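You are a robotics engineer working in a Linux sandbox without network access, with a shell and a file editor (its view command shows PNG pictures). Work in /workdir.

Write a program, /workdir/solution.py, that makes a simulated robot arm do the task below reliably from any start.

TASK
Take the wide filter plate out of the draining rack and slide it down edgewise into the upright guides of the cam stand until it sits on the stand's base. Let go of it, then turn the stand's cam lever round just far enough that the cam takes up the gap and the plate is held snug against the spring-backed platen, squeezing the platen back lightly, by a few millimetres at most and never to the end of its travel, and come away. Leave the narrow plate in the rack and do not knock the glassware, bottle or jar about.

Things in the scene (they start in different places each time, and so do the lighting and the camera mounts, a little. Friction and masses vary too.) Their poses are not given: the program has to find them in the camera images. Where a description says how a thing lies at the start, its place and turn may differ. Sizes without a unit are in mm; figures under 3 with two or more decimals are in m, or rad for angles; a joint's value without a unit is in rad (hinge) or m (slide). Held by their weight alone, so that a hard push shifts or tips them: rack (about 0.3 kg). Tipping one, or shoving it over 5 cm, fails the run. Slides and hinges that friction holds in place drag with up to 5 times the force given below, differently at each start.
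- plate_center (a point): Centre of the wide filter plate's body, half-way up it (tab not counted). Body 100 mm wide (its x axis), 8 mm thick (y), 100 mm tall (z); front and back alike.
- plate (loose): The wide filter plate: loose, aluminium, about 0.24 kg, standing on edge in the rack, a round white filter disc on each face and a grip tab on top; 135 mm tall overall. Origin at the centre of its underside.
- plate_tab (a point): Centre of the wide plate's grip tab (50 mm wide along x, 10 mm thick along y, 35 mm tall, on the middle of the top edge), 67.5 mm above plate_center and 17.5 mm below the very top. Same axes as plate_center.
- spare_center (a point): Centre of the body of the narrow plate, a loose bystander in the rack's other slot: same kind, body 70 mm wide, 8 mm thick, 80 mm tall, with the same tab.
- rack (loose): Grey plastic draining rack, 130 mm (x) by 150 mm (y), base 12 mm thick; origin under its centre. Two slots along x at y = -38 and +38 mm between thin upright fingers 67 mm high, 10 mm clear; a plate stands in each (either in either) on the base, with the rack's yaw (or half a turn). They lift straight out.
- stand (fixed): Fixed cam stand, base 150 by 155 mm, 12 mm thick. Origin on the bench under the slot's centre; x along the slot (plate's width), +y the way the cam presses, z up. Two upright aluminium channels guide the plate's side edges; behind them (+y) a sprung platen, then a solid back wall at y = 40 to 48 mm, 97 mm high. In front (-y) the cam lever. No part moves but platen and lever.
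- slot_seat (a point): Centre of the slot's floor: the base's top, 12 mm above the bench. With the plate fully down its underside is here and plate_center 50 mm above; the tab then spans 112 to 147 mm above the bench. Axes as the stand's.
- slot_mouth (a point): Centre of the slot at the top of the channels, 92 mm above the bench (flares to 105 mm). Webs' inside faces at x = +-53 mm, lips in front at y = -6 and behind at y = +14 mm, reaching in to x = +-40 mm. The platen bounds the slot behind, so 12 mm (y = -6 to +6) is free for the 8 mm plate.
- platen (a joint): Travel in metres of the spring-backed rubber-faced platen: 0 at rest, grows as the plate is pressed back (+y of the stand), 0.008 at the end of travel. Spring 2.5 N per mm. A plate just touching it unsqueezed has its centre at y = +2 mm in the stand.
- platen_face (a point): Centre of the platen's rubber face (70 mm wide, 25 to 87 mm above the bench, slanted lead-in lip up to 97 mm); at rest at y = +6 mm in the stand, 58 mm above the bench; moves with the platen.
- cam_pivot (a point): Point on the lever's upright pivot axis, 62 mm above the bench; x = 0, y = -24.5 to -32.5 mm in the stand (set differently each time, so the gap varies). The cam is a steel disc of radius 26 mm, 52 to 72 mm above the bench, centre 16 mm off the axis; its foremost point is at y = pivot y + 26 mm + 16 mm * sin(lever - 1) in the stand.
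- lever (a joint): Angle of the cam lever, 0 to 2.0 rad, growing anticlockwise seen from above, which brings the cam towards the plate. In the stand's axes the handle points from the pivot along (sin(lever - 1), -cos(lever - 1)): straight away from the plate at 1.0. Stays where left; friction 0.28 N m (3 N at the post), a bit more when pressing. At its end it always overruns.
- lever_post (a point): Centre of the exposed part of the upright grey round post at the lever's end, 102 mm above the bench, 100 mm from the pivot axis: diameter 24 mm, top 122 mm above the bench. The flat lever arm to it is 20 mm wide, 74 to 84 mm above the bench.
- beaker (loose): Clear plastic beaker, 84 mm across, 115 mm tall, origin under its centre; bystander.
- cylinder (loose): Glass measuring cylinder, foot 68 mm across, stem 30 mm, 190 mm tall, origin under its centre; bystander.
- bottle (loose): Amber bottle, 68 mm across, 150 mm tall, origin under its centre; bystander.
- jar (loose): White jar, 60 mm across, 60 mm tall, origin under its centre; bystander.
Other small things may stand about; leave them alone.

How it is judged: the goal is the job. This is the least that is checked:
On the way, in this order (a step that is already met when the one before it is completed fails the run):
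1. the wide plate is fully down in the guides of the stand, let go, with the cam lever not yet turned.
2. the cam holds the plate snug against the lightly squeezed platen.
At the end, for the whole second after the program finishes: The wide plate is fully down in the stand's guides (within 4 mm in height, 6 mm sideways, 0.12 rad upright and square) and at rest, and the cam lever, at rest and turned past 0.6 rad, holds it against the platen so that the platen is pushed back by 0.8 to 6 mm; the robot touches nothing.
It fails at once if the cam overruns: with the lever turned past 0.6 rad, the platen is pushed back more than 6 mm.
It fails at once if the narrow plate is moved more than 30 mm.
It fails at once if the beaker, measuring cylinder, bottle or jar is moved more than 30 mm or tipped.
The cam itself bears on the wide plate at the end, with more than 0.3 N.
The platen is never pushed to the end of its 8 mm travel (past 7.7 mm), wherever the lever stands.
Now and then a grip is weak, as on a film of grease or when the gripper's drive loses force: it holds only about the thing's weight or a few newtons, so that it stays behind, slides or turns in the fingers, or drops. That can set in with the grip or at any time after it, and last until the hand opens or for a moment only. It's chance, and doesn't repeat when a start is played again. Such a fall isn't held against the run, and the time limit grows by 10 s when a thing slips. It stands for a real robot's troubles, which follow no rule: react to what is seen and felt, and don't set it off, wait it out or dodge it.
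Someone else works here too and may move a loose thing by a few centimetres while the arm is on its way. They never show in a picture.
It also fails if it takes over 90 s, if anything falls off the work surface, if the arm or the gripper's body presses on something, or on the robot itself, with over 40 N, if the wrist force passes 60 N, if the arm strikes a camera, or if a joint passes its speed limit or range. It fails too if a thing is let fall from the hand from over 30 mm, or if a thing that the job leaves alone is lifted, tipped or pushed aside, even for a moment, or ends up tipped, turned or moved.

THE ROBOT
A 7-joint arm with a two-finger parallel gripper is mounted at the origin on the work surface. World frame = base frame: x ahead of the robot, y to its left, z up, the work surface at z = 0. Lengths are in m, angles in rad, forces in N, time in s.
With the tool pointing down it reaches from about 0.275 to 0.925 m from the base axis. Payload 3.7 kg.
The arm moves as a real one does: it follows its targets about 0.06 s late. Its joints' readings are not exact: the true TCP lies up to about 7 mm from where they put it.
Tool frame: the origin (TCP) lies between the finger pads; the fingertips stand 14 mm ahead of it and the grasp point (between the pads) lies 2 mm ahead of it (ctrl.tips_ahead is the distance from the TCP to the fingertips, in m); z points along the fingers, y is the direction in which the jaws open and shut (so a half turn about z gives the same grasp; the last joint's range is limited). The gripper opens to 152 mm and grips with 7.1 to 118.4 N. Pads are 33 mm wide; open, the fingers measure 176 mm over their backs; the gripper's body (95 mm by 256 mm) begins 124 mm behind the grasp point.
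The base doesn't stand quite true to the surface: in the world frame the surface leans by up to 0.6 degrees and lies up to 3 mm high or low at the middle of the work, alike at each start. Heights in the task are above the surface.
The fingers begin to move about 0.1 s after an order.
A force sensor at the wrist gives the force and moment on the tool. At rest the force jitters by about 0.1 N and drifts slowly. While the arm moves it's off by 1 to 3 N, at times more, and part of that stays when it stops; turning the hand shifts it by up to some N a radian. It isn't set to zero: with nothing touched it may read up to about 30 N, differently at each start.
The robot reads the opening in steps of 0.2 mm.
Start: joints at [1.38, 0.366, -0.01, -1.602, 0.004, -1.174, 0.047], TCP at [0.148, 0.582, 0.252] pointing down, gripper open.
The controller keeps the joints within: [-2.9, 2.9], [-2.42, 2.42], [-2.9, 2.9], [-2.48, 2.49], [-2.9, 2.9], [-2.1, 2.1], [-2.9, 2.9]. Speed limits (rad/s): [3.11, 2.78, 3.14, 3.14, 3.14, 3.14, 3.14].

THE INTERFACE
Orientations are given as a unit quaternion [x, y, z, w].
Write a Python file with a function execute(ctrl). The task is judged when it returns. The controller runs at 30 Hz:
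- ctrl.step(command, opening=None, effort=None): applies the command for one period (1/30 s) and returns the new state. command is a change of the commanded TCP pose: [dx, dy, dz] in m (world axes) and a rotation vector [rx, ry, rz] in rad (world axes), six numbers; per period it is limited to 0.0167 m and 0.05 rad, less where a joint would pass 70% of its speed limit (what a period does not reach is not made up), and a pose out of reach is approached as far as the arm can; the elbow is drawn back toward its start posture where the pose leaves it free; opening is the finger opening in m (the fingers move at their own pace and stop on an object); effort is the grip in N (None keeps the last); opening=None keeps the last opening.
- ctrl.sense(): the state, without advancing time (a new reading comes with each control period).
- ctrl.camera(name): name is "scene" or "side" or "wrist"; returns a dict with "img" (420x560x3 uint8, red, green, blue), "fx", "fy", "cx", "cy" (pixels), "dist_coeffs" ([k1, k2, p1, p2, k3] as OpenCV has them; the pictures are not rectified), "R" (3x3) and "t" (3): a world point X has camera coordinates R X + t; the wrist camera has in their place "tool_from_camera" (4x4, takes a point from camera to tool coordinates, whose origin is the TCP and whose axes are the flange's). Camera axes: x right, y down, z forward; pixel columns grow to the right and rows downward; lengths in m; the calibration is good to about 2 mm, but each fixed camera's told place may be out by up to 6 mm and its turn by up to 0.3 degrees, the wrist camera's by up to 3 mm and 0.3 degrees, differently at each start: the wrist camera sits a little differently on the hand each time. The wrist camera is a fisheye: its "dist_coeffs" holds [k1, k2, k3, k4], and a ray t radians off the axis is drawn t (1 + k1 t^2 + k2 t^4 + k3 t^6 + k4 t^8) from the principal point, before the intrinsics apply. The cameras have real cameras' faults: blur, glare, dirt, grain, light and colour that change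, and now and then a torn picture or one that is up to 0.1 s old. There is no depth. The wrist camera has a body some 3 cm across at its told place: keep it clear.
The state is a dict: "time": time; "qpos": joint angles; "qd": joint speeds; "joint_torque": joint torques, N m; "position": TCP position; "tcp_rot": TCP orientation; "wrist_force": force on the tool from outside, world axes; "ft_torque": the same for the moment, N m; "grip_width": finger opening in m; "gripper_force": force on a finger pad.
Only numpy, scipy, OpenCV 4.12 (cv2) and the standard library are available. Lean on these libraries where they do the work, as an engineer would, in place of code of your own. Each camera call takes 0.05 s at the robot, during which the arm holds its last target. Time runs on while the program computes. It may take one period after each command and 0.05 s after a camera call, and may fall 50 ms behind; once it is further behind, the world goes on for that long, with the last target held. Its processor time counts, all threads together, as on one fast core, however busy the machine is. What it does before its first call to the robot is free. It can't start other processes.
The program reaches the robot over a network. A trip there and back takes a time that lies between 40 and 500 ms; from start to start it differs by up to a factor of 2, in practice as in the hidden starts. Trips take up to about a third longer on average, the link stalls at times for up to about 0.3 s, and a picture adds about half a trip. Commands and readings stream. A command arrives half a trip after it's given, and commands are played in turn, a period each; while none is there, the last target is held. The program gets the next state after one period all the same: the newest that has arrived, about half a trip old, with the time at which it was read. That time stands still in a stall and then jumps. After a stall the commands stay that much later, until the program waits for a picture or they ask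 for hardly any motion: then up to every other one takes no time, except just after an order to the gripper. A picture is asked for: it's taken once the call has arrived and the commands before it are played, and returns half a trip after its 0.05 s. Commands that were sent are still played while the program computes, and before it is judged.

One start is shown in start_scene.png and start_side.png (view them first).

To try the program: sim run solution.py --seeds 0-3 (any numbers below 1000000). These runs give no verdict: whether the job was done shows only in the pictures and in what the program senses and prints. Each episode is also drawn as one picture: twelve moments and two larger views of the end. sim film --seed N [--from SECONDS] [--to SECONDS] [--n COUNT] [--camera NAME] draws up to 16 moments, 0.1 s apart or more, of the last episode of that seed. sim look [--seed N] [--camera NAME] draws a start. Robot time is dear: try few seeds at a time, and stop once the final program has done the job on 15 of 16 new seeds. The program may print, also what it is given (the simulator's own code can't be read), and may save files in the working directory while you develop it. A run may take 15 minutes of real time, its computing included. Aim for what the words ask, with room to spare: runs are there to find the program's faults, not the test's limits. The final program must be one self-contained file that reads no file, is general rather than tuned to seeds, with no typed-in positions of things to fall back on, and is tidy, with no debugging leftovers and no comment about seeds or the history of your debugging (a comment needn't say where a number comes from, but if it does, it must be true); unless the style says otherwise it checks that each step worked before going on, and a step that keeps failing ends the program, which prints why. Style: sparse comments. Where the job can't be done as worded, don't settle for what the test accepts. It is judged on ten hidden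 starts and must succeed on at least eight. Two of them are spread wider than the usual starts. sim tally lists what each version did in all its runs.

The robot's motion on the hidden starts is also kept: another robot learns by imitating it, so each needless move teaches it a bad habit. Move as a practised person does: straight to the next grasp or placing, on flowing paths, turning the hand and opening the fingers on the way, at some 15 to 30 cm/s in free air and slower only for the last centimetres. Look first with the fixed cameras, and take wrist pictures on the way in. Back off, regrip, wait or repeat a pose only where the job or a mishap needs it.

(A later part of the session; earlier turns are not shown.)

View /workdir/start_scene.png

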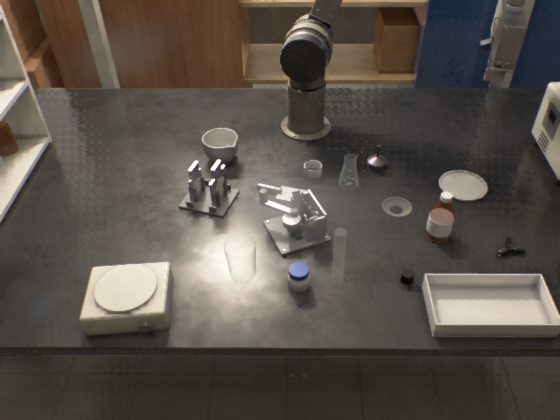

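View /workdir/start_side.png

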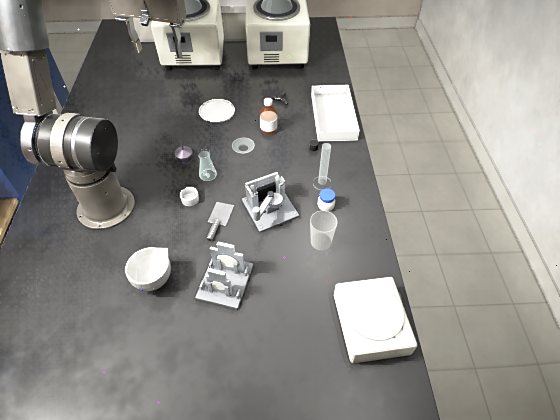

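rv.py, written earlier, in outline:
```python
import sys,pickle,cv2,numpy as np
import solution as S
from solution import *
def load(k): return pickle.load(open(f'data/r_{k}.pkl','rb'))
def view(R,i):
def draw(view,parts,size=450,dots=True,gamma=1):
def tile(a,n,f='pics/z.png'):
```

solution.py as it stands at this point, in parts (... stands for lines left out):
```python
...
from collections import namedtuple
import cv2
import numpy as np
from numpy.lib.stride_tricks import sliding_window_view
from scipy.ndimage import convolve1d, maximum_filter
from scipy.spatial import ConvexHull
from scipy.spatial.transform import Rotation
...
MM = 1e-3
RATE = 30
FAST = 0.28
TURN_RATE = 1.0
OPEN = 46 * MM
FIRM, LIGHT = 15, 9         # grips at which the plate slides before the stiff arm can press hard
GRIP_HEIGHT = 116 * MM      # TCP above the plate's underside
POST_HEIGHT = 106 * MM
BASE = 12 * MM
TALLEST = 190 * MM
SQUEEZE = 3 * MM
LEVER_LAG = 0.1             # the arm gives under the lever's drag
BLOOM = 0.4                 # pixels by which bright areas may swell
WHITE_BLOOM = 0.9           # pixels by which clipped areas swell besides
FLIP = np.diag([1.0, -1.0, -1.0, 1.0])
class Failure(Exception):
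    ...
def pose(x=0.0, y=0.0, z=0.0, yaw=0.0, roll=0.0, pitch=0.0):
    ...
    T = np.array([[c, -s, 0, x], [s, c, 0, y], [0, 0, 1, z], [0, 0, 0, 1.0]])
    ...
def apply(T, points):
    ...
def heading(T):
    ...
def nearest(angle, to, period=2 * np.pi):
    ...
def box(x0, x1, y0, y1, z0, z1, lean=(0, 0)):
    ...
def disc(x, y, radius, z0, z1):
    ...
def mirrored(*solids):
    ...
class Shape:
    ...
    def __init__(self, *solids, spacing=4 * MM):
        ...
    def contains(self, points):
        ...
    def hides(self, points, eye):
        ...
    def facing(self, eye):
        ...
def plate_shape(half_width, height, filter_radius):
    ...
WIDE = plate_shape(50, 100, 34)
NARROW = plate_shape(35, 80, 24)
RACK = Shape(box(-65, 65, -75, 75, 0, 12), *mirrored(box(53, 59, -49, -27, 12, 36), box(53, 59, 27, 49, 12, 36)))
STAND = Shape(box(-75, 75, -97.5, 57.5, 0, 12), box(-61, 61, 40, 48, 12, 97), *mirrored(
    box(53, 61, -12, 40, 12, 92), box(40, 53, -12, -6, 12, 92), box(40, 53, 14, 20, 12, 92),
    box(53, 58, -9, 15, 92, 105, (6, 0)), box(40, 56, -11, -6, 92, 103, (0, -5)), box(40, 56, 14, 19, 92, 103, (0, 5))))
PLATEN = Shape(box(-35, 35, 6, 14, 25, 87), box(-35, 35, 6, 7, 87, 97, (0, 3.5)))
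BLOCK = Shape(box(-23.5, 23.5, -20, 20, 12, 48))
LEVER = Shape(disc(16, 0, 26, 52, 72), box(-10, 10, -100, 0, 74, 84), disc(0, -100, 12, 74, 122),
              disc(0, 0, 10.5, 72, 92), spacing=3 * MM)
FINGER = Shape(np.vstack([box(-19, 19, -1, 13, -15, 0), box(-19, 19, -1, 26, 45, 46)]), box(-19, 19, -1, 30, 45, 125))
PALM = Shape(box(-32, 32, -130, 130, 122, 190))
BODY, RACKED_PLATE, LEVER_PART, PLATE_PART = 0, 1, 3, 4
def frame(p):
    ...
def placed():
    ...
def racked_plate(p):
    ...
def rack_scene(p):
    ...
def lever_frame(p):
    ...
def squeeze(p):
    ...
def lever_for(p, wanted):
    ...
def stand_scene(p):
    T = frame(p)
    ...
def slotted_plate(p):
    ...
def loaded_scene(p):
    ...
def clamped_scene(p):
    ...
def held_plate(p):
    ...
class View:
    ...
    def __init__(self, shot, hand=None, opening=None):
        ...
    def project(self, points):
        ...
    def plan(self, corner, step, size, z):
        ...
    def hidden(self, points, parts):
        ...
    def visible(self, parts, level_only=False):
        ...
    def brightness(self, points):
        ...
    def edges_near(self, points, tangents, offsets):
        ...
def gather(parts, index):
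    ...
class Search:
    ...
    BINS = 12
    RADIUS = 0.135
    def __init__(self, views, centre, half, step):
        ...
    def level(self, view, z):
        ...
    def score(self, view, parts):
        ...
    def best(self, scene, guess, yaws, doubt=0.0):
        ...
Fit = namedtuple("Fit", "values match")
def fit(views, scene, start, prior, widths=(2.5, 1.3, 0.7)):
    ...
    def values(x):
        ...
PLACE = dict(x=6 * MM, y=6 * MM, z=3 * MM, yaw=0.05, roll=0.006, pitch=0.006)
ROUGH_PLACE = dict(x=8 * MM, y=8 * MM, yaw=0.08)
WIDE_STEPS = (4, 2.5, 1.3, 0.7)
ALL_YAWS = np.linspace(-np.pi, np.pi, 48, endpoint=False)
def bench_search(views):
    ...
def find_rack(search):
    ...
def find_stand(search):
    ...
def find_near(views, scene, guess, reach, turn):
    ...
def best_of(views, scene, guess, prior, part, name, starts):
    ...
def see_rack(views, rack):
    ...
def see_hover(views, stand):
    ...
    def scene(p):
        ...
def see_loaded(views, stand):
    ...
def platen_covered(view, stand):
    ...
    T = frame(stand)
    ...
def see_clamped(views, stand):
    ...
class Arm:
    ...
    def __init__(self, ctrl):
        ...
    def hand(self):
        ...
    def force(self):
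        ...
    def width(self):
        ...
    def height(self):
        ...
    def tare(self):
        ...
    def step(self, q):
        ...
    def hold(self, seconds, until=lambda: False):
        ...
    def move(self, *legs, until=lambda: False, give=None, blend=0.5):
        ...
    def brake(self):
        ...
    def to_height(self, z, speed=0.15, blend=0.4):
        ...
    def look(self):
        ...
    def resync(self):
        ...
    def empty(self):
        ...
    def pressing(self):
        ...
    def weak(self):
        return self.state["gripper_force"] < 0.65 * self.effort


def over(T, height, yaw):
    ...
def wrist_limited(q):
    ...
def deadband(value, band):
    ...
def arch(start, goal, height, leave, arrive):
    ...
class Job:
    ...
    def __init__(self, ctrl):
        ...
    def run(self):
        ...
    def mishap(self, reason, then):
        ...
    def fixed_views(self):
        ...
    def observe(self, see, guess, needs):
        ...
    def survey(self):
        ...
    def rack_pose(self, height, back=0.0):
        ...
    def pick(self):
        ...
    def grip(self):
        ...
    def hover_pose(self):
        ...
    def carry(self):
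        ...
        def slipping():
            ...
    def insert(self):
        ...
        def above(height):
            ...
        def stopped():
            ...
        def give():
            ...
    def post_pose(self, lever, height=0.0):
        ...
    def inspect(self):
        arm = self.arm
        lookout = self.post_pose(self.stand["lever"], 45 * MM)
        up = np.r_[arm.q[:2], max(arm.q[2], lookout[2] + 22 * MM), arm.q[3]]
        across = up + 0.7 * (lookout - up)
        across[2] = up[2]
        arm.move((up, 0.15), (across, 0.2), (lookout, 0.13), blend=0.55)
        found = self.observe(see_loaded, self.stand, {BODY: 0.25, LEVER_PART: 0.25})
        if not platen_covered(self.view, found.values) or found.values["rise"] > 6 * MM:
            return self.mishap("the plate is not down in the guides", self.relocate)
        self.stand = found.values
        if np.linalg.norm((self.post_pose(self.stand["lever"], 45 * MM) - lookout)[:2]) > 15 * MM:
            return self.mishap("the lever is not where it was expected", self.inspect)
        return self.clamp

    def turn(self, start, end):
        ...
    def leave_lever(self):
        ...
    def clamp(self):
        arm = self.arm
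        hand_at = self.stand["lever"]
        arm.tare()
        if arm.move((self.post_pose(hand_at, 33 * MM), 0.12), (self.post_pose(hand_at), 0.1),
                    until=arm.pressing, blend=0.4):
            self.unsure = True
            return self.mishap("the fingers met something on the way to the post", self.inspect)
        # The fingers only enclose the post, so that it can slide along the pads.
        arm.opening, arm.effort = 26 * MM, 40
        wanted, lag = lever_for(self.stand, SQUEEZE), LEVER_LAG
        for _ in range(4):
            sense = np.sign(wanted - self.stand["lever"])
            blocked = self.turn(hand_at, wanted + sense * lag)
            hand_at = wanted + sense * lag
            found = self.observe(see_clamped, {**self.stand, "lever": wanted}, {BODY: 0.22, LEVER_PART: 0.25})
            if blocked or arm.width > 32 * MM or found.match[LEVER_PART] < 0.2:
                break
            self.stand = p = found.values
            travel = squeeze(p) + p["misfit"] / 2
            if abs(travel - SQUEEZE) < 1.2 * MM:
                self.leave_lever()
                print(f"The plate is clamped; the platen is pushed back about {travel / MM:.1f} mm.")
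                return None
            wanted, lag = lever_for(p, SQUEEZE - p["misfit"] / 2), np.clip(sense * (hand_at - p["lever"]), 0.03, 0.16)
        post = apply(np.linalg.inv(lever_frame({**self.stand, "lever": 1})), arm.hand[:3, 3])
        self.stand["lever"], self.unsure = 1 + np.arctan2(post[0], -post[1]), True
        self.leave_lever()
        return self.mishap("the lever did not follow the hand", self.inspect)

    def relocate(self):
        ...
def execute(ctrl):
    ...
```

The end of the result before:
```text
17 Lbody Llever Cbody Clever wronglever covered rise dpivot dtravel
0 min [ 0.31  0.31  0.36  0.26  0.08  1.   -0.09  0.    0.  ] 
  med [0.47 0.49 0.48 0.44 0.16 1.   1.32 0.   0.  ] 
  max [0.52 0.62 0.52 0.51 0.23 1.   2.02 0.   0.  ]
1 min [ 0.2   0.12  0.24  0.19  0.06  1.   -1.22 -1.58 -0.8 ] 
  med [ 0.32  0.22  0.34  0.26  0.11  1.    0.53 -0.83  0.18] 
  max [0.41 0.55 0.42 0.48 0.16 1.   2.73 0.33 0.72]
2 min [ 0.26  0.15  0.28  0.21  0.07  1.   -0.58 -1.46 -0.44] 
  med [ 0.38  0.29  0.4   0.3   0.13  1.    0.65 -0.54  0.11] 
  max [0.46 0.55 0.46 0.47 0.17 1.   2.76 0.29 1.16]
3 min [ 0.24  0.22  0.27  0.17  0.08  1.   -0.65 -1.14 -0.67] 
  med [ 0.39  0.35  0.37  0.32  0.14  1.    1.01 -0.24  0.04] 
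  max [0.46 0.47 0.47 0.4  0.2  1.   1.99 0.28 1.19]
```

```bash
cd /workdir; sed -i 's/{BODY: 0.25, LEVER_PART: 0.25}/{BODY: 0.22, LEVER_PART: 0.15}/; s/{BODY: 0.22, LEVER_PART: 0.25}/{BODY: 0.22, LEVER_PART: 0.18}/; s/found.match\[LEVER_PART\] < 0.2:/found.match[LEVER_PART] < 0.45 * found.match[BODY]:/' solution.py
cat > injC.py <<'E'

# commands cut short during the carry; the fingers give way on the first lever turn
_n=dict(t=0,c=0)
_s1=Arm.step
def _s2(self,q):
    if self.opening==0 and q[2]>.3 and _n['c']<6: _n['c']+=1; self.sent=pose(0,.002)@self.sent
    _s1(self,q)
Arm.step=_s2
_t=Job.turn
def _tt(self,a,b):
    _n['t']+=1
    if _n['t']==1: self.arm.opening=.11
    return _t(self,a,b)
Job.turn=_tt
E
cat solution.py tail.py injC.py > devC.py; sim run devC.py --seeds 21 | grep -v "^    [23] "| cut -c1-170
```

```text
seed 21: ran (38.93 s, 2.92 s of it while the program computed)
  peaks (forces smoothed over 0.04 s; joint_speed as a share of its limit): {'wrist_N': 20.67, 'joint_speed': 0.35}
  printed:
    1 x=584.2 y=-306.4 z=3.7 yaw=-2846.8 along=0.4 lean=3.4 spare=1.8 [0.52 0.6  0.37]
    9.4 s: the plate slipped out of the fingers
    1 x=582.6 y=-305.4 z=2.9 yaw=-2851.2 along=0.8 lean=2.6 spare=0.9 [0.54 0.54 0.32]
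    1 x=556.6 y=170.9 z=2.2 yaw=-105.7 pivot=-25.3 lever=184.9 grip_x=-2.1 grip_y=-0.4 grip_z=0.2 grip_pitch=-0.4 [0.55 0.12 0.05 0.49 0.32]
    1 x=558.6 y=170.0 z=4.5 yaw=-106.2 pivot=-24.8 lever=191.4 along=-0.2 across=0.9 rise=1.3 lean=1.3 [0.5  0.12 0.5  0.55 0.39]
    1 x=557.9 y=173.5 z=4.0 yaw=-103.1 pivot=-26.4 lever=961.7 along=-0.1 misfit=-1.6 [0.49 0.26 0.29 0.1  0.38]
    27.7 s: the lever did not follow the hand
    1 x=557.8 y=174.3 z=4.4 yaw=-106.6 pivot=-24.8 lever=856.5 along=0.1 across=1.9 rise=1.8 lean=11.4 [0.49 0.38 0.34 0.46 0.35]
    29.2 s: the lever is not where it was expected
    1 x=557.6 y=173.9 z=4.1 yaw=-105.5 pivot=-24.6 lever=856.9 along=0.4 across=1.9 rise=1.1 lean=7.7 [0.48 0.28 0.39 0.44 0.33]
    1 x=557.8 y=174.8 z=4.4 yaw=-104.2 pivot=-25.0 lever=993.2 along=0.2 misfit=-0.2 [0.49 0.31 0.33 0.44 0.39]
    The plate is clamped; the platen is pushed back about 2.8 mm.
    1 x=557.9 y=175.1 z=4.1 yaw=-103.6 pivot=-25.2 lever=994.2 along=0.4 misfit=0.2 [0.48 0.23 0.32 0.57 0.32]
    after: lever 0.993 -> 0.994, travel 2.8
    saved 33660
seed 21 drawn, picture: /workdir/pics/film_42_21.png
1 run
```

```bash
cd /workdir; python3 -c "
from rv import *
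R=load('33660')
for q,o,z,s in R['steps'][::2]:
  if 8<s['time']<9.5: print(round(s['time'],2),round(q[2]*1e3,1),round(s['position'][2]*1e3,1),s['wrist_force']-z,round(s['grip_width']*1e3,1),round(s['gripper_force'],1))"
sim run solution.py --seeds 100-107 | tee final1.txt | grep -v "printed:"
```

```text
8.06 135.4 132.0 [ 0.  -0.4 -0.7] 39.7 0.0
8.13 135.4 131.6 [-0.1 -0.1 -0.4] 25.1 0.0
8.2 135.4 131.3 [ 0.6 -0.4 -0.9] 10.5 0.4
8.27 135.4 131.6 [-0.2  0.2 -3.4] 10.0 15.0
8.32 135.7 132.2 [ 0.4 -0.2 -3.3] 10.0 15.0
8.4 136.5 133.5 [ 0.2  0.3 -3. ] 10.0 15.0
8.46 138.2 134.4 [-0.4  0.4 -1.4] 10.0 12.4
8.53 141.2 135.2 [-0.4  1.  -1.2] 10.0 12.2
8.61 145.9 135.8 [-0.2  0.9 -1.6] 10.0 12.1
8.68 152.6 136.1 [-0.4  1.  -1.9] 10.0 12.1
8.74 161.2 136.8 [ 0.1  0.6 -2. ] 10.0 12.1
8.78 171.5 137.5 [ 0.3  0.5 -2.5] 10.0 12.1
8.84 183.2 138.9 [ 0.6 -1.  -2.3] 10.0 12.1
8.94 195.7 143.1 [ 1.2 -2.2 -2.9] 10.0 12.1
9.02 208.9 149.7 [ 0.1 -1.1 -3.5] 10.0 12.1
9.06 222.5 155.2 [-0.5 -1.2 -2.4] 10.0 12.1
9.12 236.4 165.8 [ 0.4  0.1 -1.4] 7.9 0.0
9.21 249.5 180.9 [ 1.   1.2 -0.9] 1.4 0.0
9.28 257.8 193.7 [-0.5 -0.1  0.1] 0.5 0.0
9.32 261.3 203.6 [0.2 0.2 0.7] 0.5 0.0
9.4 261.3 218.8 [ 0.3 -0.4 -1.4] 0.5 0.0
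9.47 261.3 234.4 [1.2 0.1 0.3] 0.5 0.0
seed 100: ran (23.39 s, 0.97 s of it while the program computed)
  peaks (forces smoothed over 0.04 s; joint_speed as a share of its limit): {'wrist_N': 16.78, 'joint_speed': 0.36}
    The plate is clamped; the platen is pushed back about 2.3 mm.
seed 101: ran (23.74 s, 0.73 s of it while the program computed)
  peaks (forces smoothed over 0.04 s; joint_speed as a share of its limit): {'wrist_N': 17.45, 'joint_speed': 0.36}
    The plate is clamped; the platen is pushed back about 3.2 mm.
seed 102: ran (22.94 s, 0.87 s of it while the program computed)
  peaks (forces smoothed over 0.04 s; joint_speed as a share of its limit): {'wrist_N': 18.08, 'joint_speed': 0.34}
    The plate is clamped; the platen is pushed back about 3.4 mm.
seed 103: ran (22.46 s, 0.82 s of it while the program computed)
  peaks (forces smoothed over 0.04 s; joint_speed as a share of its limit): {'wrist_N': 18.8, 'joint_speed': 0.38}
    The plate is clamped; the platen is pushed back about 2.9 mm.
seed 104: ran (23.31 s, 0.85 s of it while the program computed)
  peaks (forces smoothed over 0.04 s; joint_speed as a share of its limit): {'wrist_N': 16.31, 'joint_speed': 0.34}
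    The plate is clamped; the platen is pushed back about 2.8 mm.
seed 105: ran (23.77 s, 0.87 s of it while the program computed)
  peaks (forces smoothed over 0.04 s; joint_speed as a share of its limit): {'wrist_N': 16.91, 'joint_speed': 0.36}
    The plate is clamped; the platen is pushed back about 3.5 mm.
seed 106: ran (22.79 s, 0.88 s of it while the program computed)
  peaks (forces smoothed over 0.04 s; joint_speed as a share of its limit): {'wrist_N': 16.93, 'joint_speed': 0.37}
    The plate is clamped; the platen is pushed back about 2.9 mm.
seed 107: ran (22.83 s, 1.0 s of it while the program computed)
  peaks (forces smoothed over 0.04 s; joint_speed as a share of its limit): {'wrist_N': 16.46, 'joint_speed': 0.38}
    The plate is clamped; the platen is pushed back about 2.6 mm.
seed 100 drawn, picture: /workdir/pics/film_50_100.png
seed 101 drawn, picture: /workdir/pics/film_50_101.png
seed 102 drawn, picture: /workdir/pics/film_50_102.png
seed 103 drawn, picture: /workdir/pics/film_50_103.png
seed 104 drawn, picture: /workdir/pics/film_50_104.png
seed 105 drawn, picture: /workdir/pics/film_50_105.png
seed 106 drawn, picture: /workdir/pics/film_50_106.png
seed 107 drawn, picture: /workdir/pics/film_50_107.png
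8 run
```

```bash
cd /workdir; python3 -c "
from rv import *
import glob
for f in glob.glob('data/r_*'):
    R=pickle.load(open(f,'rb'));g=[s['gripper_force'] for q,o,z,s in R['steps'] if o==0 and q[1]<-.1 and .137<q[2]<.2 and 9<s['grip_width']*1e3<11]
    if g and max(g)<20: print(f,round(min(g),2),round(max(g),2))
a=[]
for k in range(100,108):
    im=cv2.imread(f'pics/film_50_{k}.png');a.append(np.hstack([cv2.resize(im[770:950,180:420],None,fx=1.8,fy=1.8,interpolation=cv2.INTER_CUBIC),cv2.resize(im[765:1065,700:1050],(378,324))]))
tile(a,2)"
```

View /workdir/pics/z.png

```text
data/r_63056.pkl 15.0 15.0
data/r_98613.pkl 14.98 14.98
data/r_58880.pkl 15.0 15.0
data/r_36950.pkl 14.99 14.99
data/r_33660.pkl 12.12 15.01
data/r_33172.pkl 14.99 14.99
data/r_66213.pkl 14.97 14.97
data/r_92040.pkl 14.97 14.99
```

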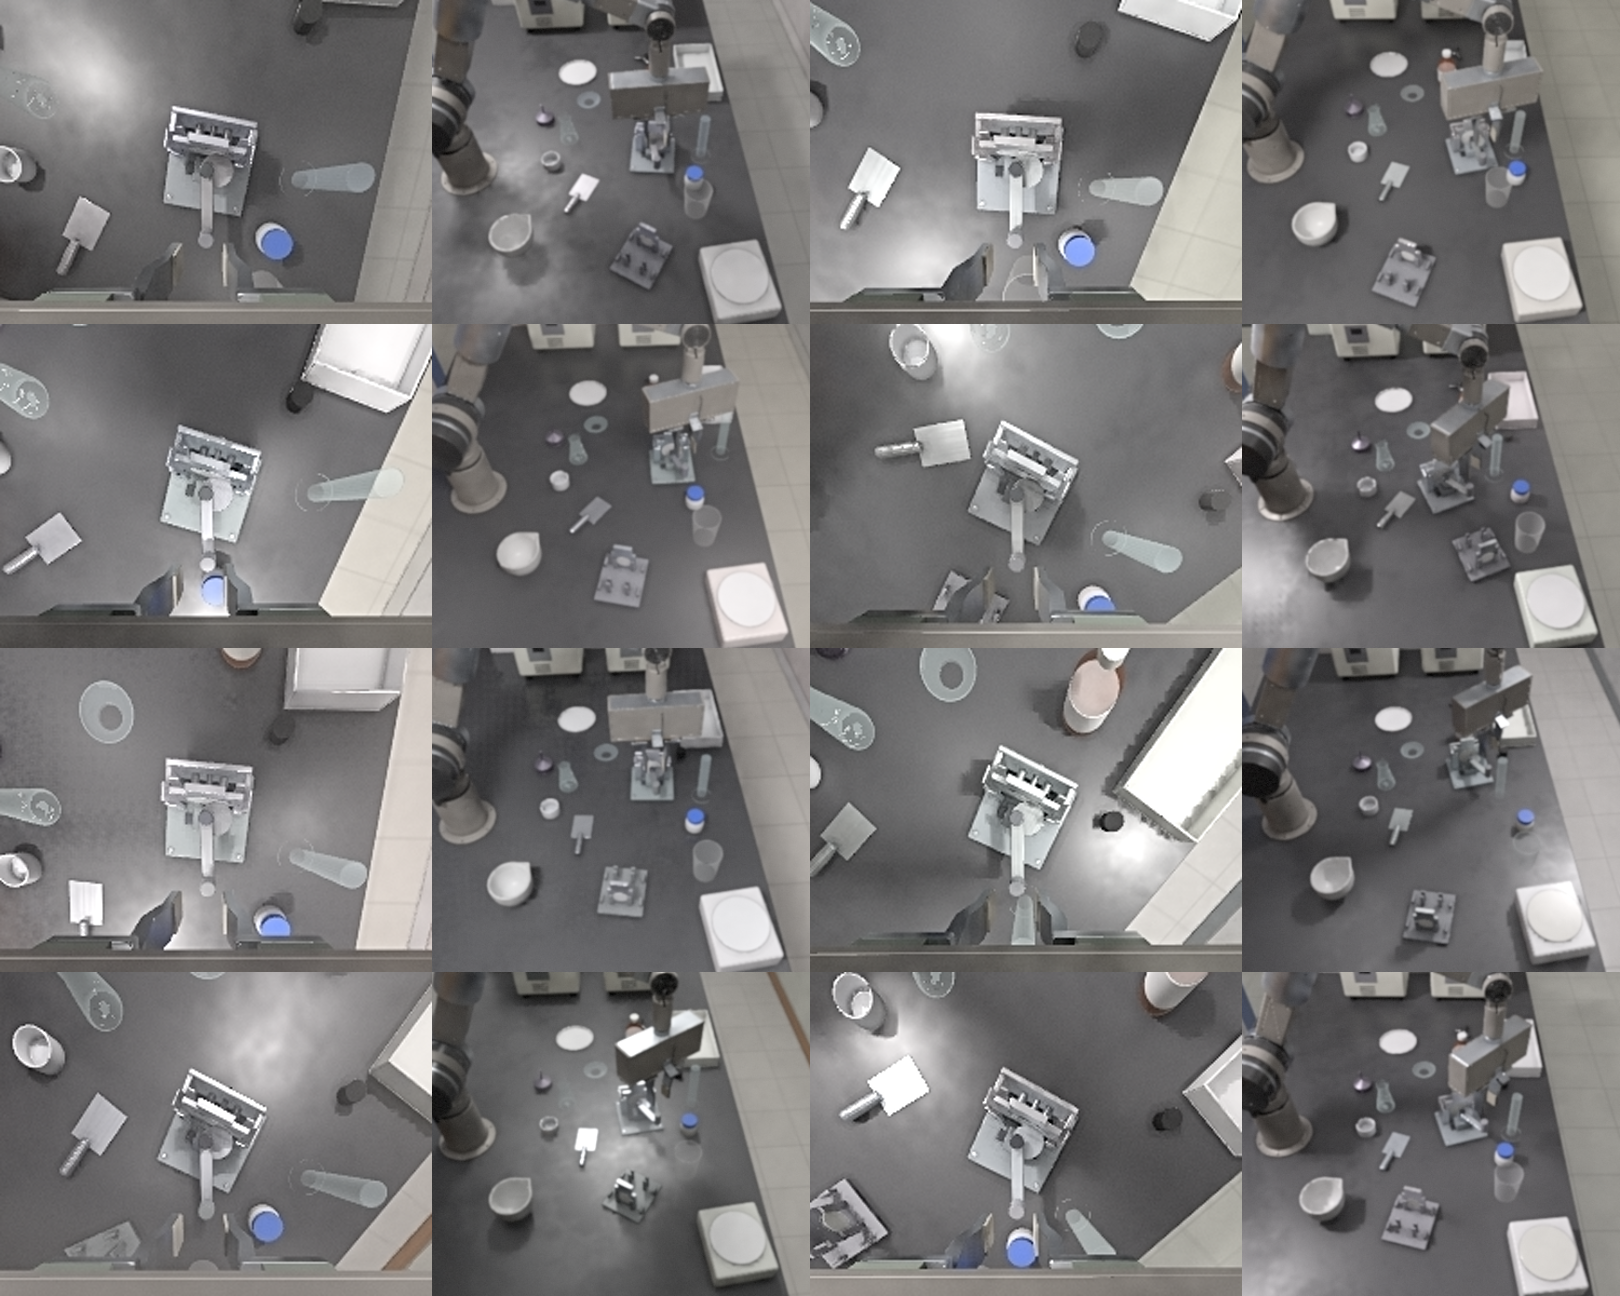

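```bash
cd /workdir; sed -i 's/< 0.65 \* self.effort/< 0.9 * self.effort/' solution.py; md5sum solution.py; sim run solution.py --seeds 200-207 > final2.txt; grep -v "printed:\|drawn" final2.txt | sed 's/(forces smoothed.*limit)//'
```

```text
3e2f593fd8651018544c940eb97c554b  solution.py
seed 200: ran (23.49 s, 0.9 s of it while the program computed)
  peaks : {'wrist_N': 18.01, 'joint_speed': 0.34}
    The plate is clamped; the platen is pushed back about 2.5 mm.
seed 201: ran (23.23 s, 0.77 s of it while the program computed)
  peaks : {'wrist_N': 16.51, 'joint_speed': 0.35}
    The plate is clamped; the platen is pushed back about 3.1 mm.
seed 202: ran (22.61 s, 1.14 s of it while the program computed)
  peaks : {'wrist_N': 18.29, 'joint_speed': 0.37}
    The plate is clamped; the platen is pushed back about 2.4 mm.
seed 203: ran (21.81 s, 0.87 s of it while the program computed)
  peaks : {'wrist_N': 19.41, 'joint_speed': 0.34}
    The plate is clamped; the platen is pushed back about 3.1 mm.
seed 204: ran (24.15 s, 1.07 s of it while the program computed)
  peaks : {'wrist_N': 16.33, 'joint_speed': 0.35}
    The plate is clamped; the platen is pushed back about 2.8 mm.
seed 205: ran (24.13 s, 0.73 s of it while the program computed)
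  peaks : {'wrist_N': 17.8, 'joint_speed': 0.37}
    The plate is clamped; the platen is pushed back about 2.9 mm.
seed 206: ran (22.82 s, 1.18 s of it while the program computed)
  peaks : {'wrist_N': 16.98, 'joint_speed': 0.35}
    The plate is clamped; the platen is pushed back about 3.3 mm.
seed 207: ran (23.19 s, 1.06 s of it while the program computed)
  peaks : {'wrist_N': 18.47, 'joint_speed': 0.34}
    The plate is clamped; the platen is pushed back about 3.2 mm.
8 run
```

```bash
cd /workdir; sim run solution.py --seeds 208-215 > final3.txt; grep -v "printed:\|drawn" final3.txt | sed 's/(forces smoothed.*limit)//'; python3 -c "
from rv import *
import glob
a=[]
for k in range(200,216):
    im=cv2.imread(glob.glob(f'pics/film_*_{k}.png')[0]);a.append(np.hstack([cv2.resize(im[800:940,240:360],(240,280),interpolation=cv2.INTER_CUBIC),cv2.resize(im[765:1065,750:1030],(240,280))]))
tile(a,4)"
```

View /workdir/pics/z.png

```text
seed 208: ran (21.65 s, 0.73 s of it while the program computed)
  peaks : {'wrist_N': 16.99, 'joint_speed': 0.35}
    The plate is clamped; the platen is pushed back about 2.5 mm.
seed 209: ran (22.86 s, 1.07 s of it while the program computed)
  peaks : {'wrist_N': 16.11, 'joint_speed': 0.35}
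    The plate is clamped; the platen is pushed back about 2.7 mm.
seed 210: ran (24.42 s, 0.99 s of it while the program computed)
  peaks : {'wrist_N': 19.37, 'joint_speed': 0.38}
    The plate is clamped; the platen is pushed back about 2.9 mm.
seed 211: ran (22.68 s, 0.88 s of it while the program computed)
  peaks : {'wrist_N': 17.23, 'joint_speed': 0.35}
    The plate is clamped; the platen is pushed back about 3.0 mm.
seed 212: ran (23.39 s, 0.78 s of it while the program computed)
  peaks : {'wrist_N': 16.21, 'joint_speed': 0.37}
    The plate is clamped; the platen is pushed back about 2.3 mm.
seed 213: ran (22.71 s, 1.21 s of it while the program computed)
  peaks : {'wrist_N': 16.84, 'joint_speed': 0.35}
    The plate is clamped; the platen is pushed back about 3.8 mm.
seed 214: ran (23.21 s, 0.92 s of it while the program computed)
  peaks : {'wrist_N': 16.26, 'joint_speed': 0.38}
    The plate is clamped; the platen is pushed back about 3.1 mm.
seed 215: ran (24.16 s, 0.82 s of it while the program computed)
  peaks : {'wrist_N': 17.83, 'joint_speed': 0.38}
    The plate is clamped; the platen is pushed back about 2.9 mm.
8 run
```

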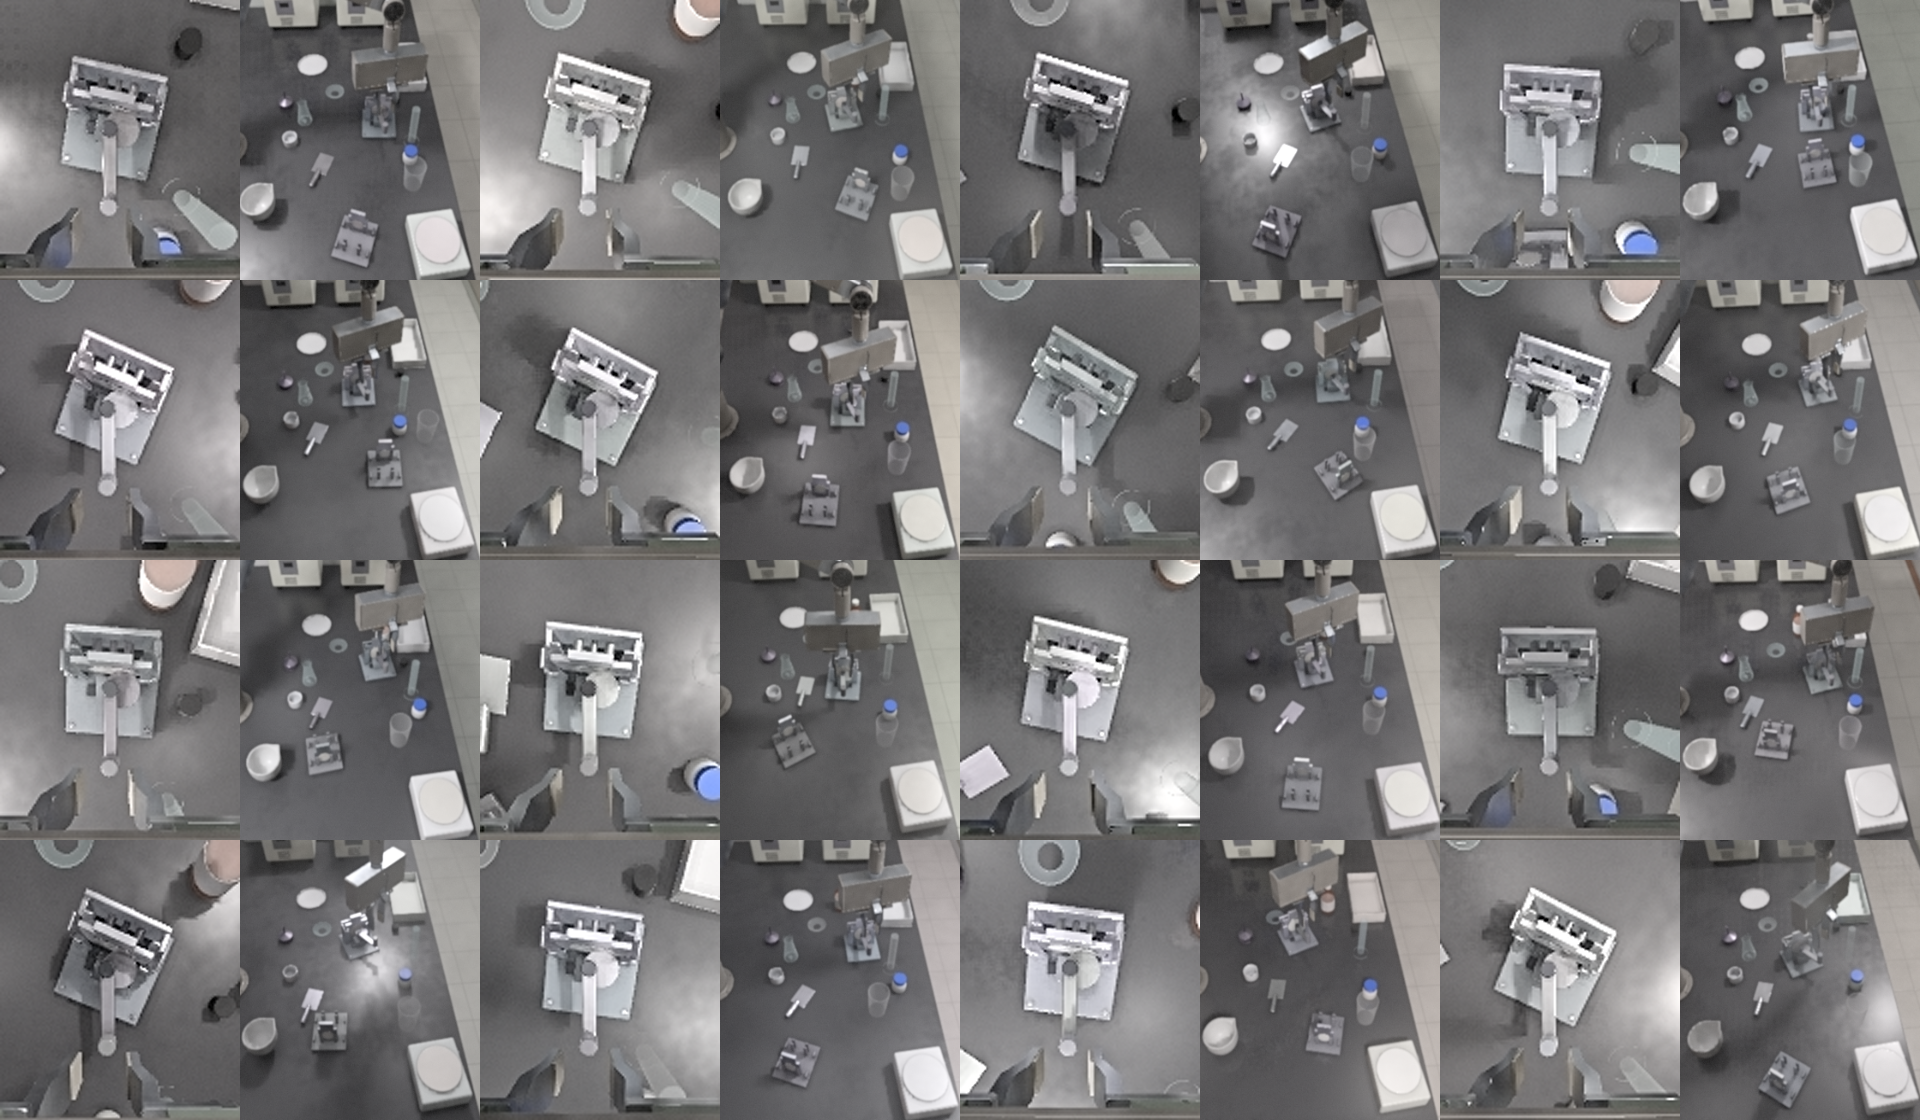

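```bash
cd /workdir; md5sum solution.py; sim tally; grep -nE "open\(|pickle|seed|print\(" solution.py
```

```text
3e2f593fd8651018544c940eb97c554b  solution.py
versions 1-2: 12 runs
version 3, survey.py: 1 runs, on seeds 0; peak wrist force 6 N, highest fall 0 mm, largest shift of a thing to be left alone 0 mm
version 4, survey.py: 1 runs, on seeds 3; peak wrist force 4 N, highest fall 0 mm, largest shift of a thing to be left alone 0 mm
version 5, dev.py: 1 runs, on seeds 3; peak wrist force 61 N, highest fall 0 mm, largest shift of a thing to be left alone 2 mm
version 6, dev.py: 2 runs, on seeds 0,3; peak wrist force 30 N, highest fall 0 mm, largest shift of a thing to be left alone 6 mm
version 7, dev.py: 6 runs, on seeds 1-2,4-7; peak wrist force 19 N, highest fall 0 mm, largest shift of a thing to be left alone 2 mm
version 8, dev.py: 8 runs, on seeds 8-15; peak wrist force 19 N, highest fall 0 mm, largest shift of a thing to be left alone 5 mm
version 9, devA.py: 1 runs, on seeds 16; peak wrist force 48 N, highest fall 1 mm, largest shift of a thing to be left alone 3 mm
version 10, devB.py: 1 runs, on seeds 17; peak wrist force 26 N, highest fall 1 mm, largest shift of a thing to be left alone 2 mm
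version 11, dev.py: 8 runs, on seeds 16,18-24; peak wrist force 18 N, highest fall 6 mm, largest shift of a thing to be left alone 5 mm
version 12, devC.py: 1 runs, on seeds 21; peak wrist force 21 N, highest fall 0 mm, largest shift of a thing to be left alone 5 mm
version 13, solution.py: 8 runs, on seeds 100-107; peak wrist force 19 N, highest fall 0 mm, largest shift of a thing to be left alone 3 mm
version 14, solution.py as it stands: 16 runs, on seeds 200-215; peak wrist force 19 N, highest fall 0 mm, largest shift of a thing to be left alone 6 mm
598:        print(f"{self.arm.state['time']:.1f} s: {reason}")
781:                print(f"The plate is clamped; the platen is pushed back about {travel / MM:.1f} mm.")
810:        print("Stopped:", reason)
```

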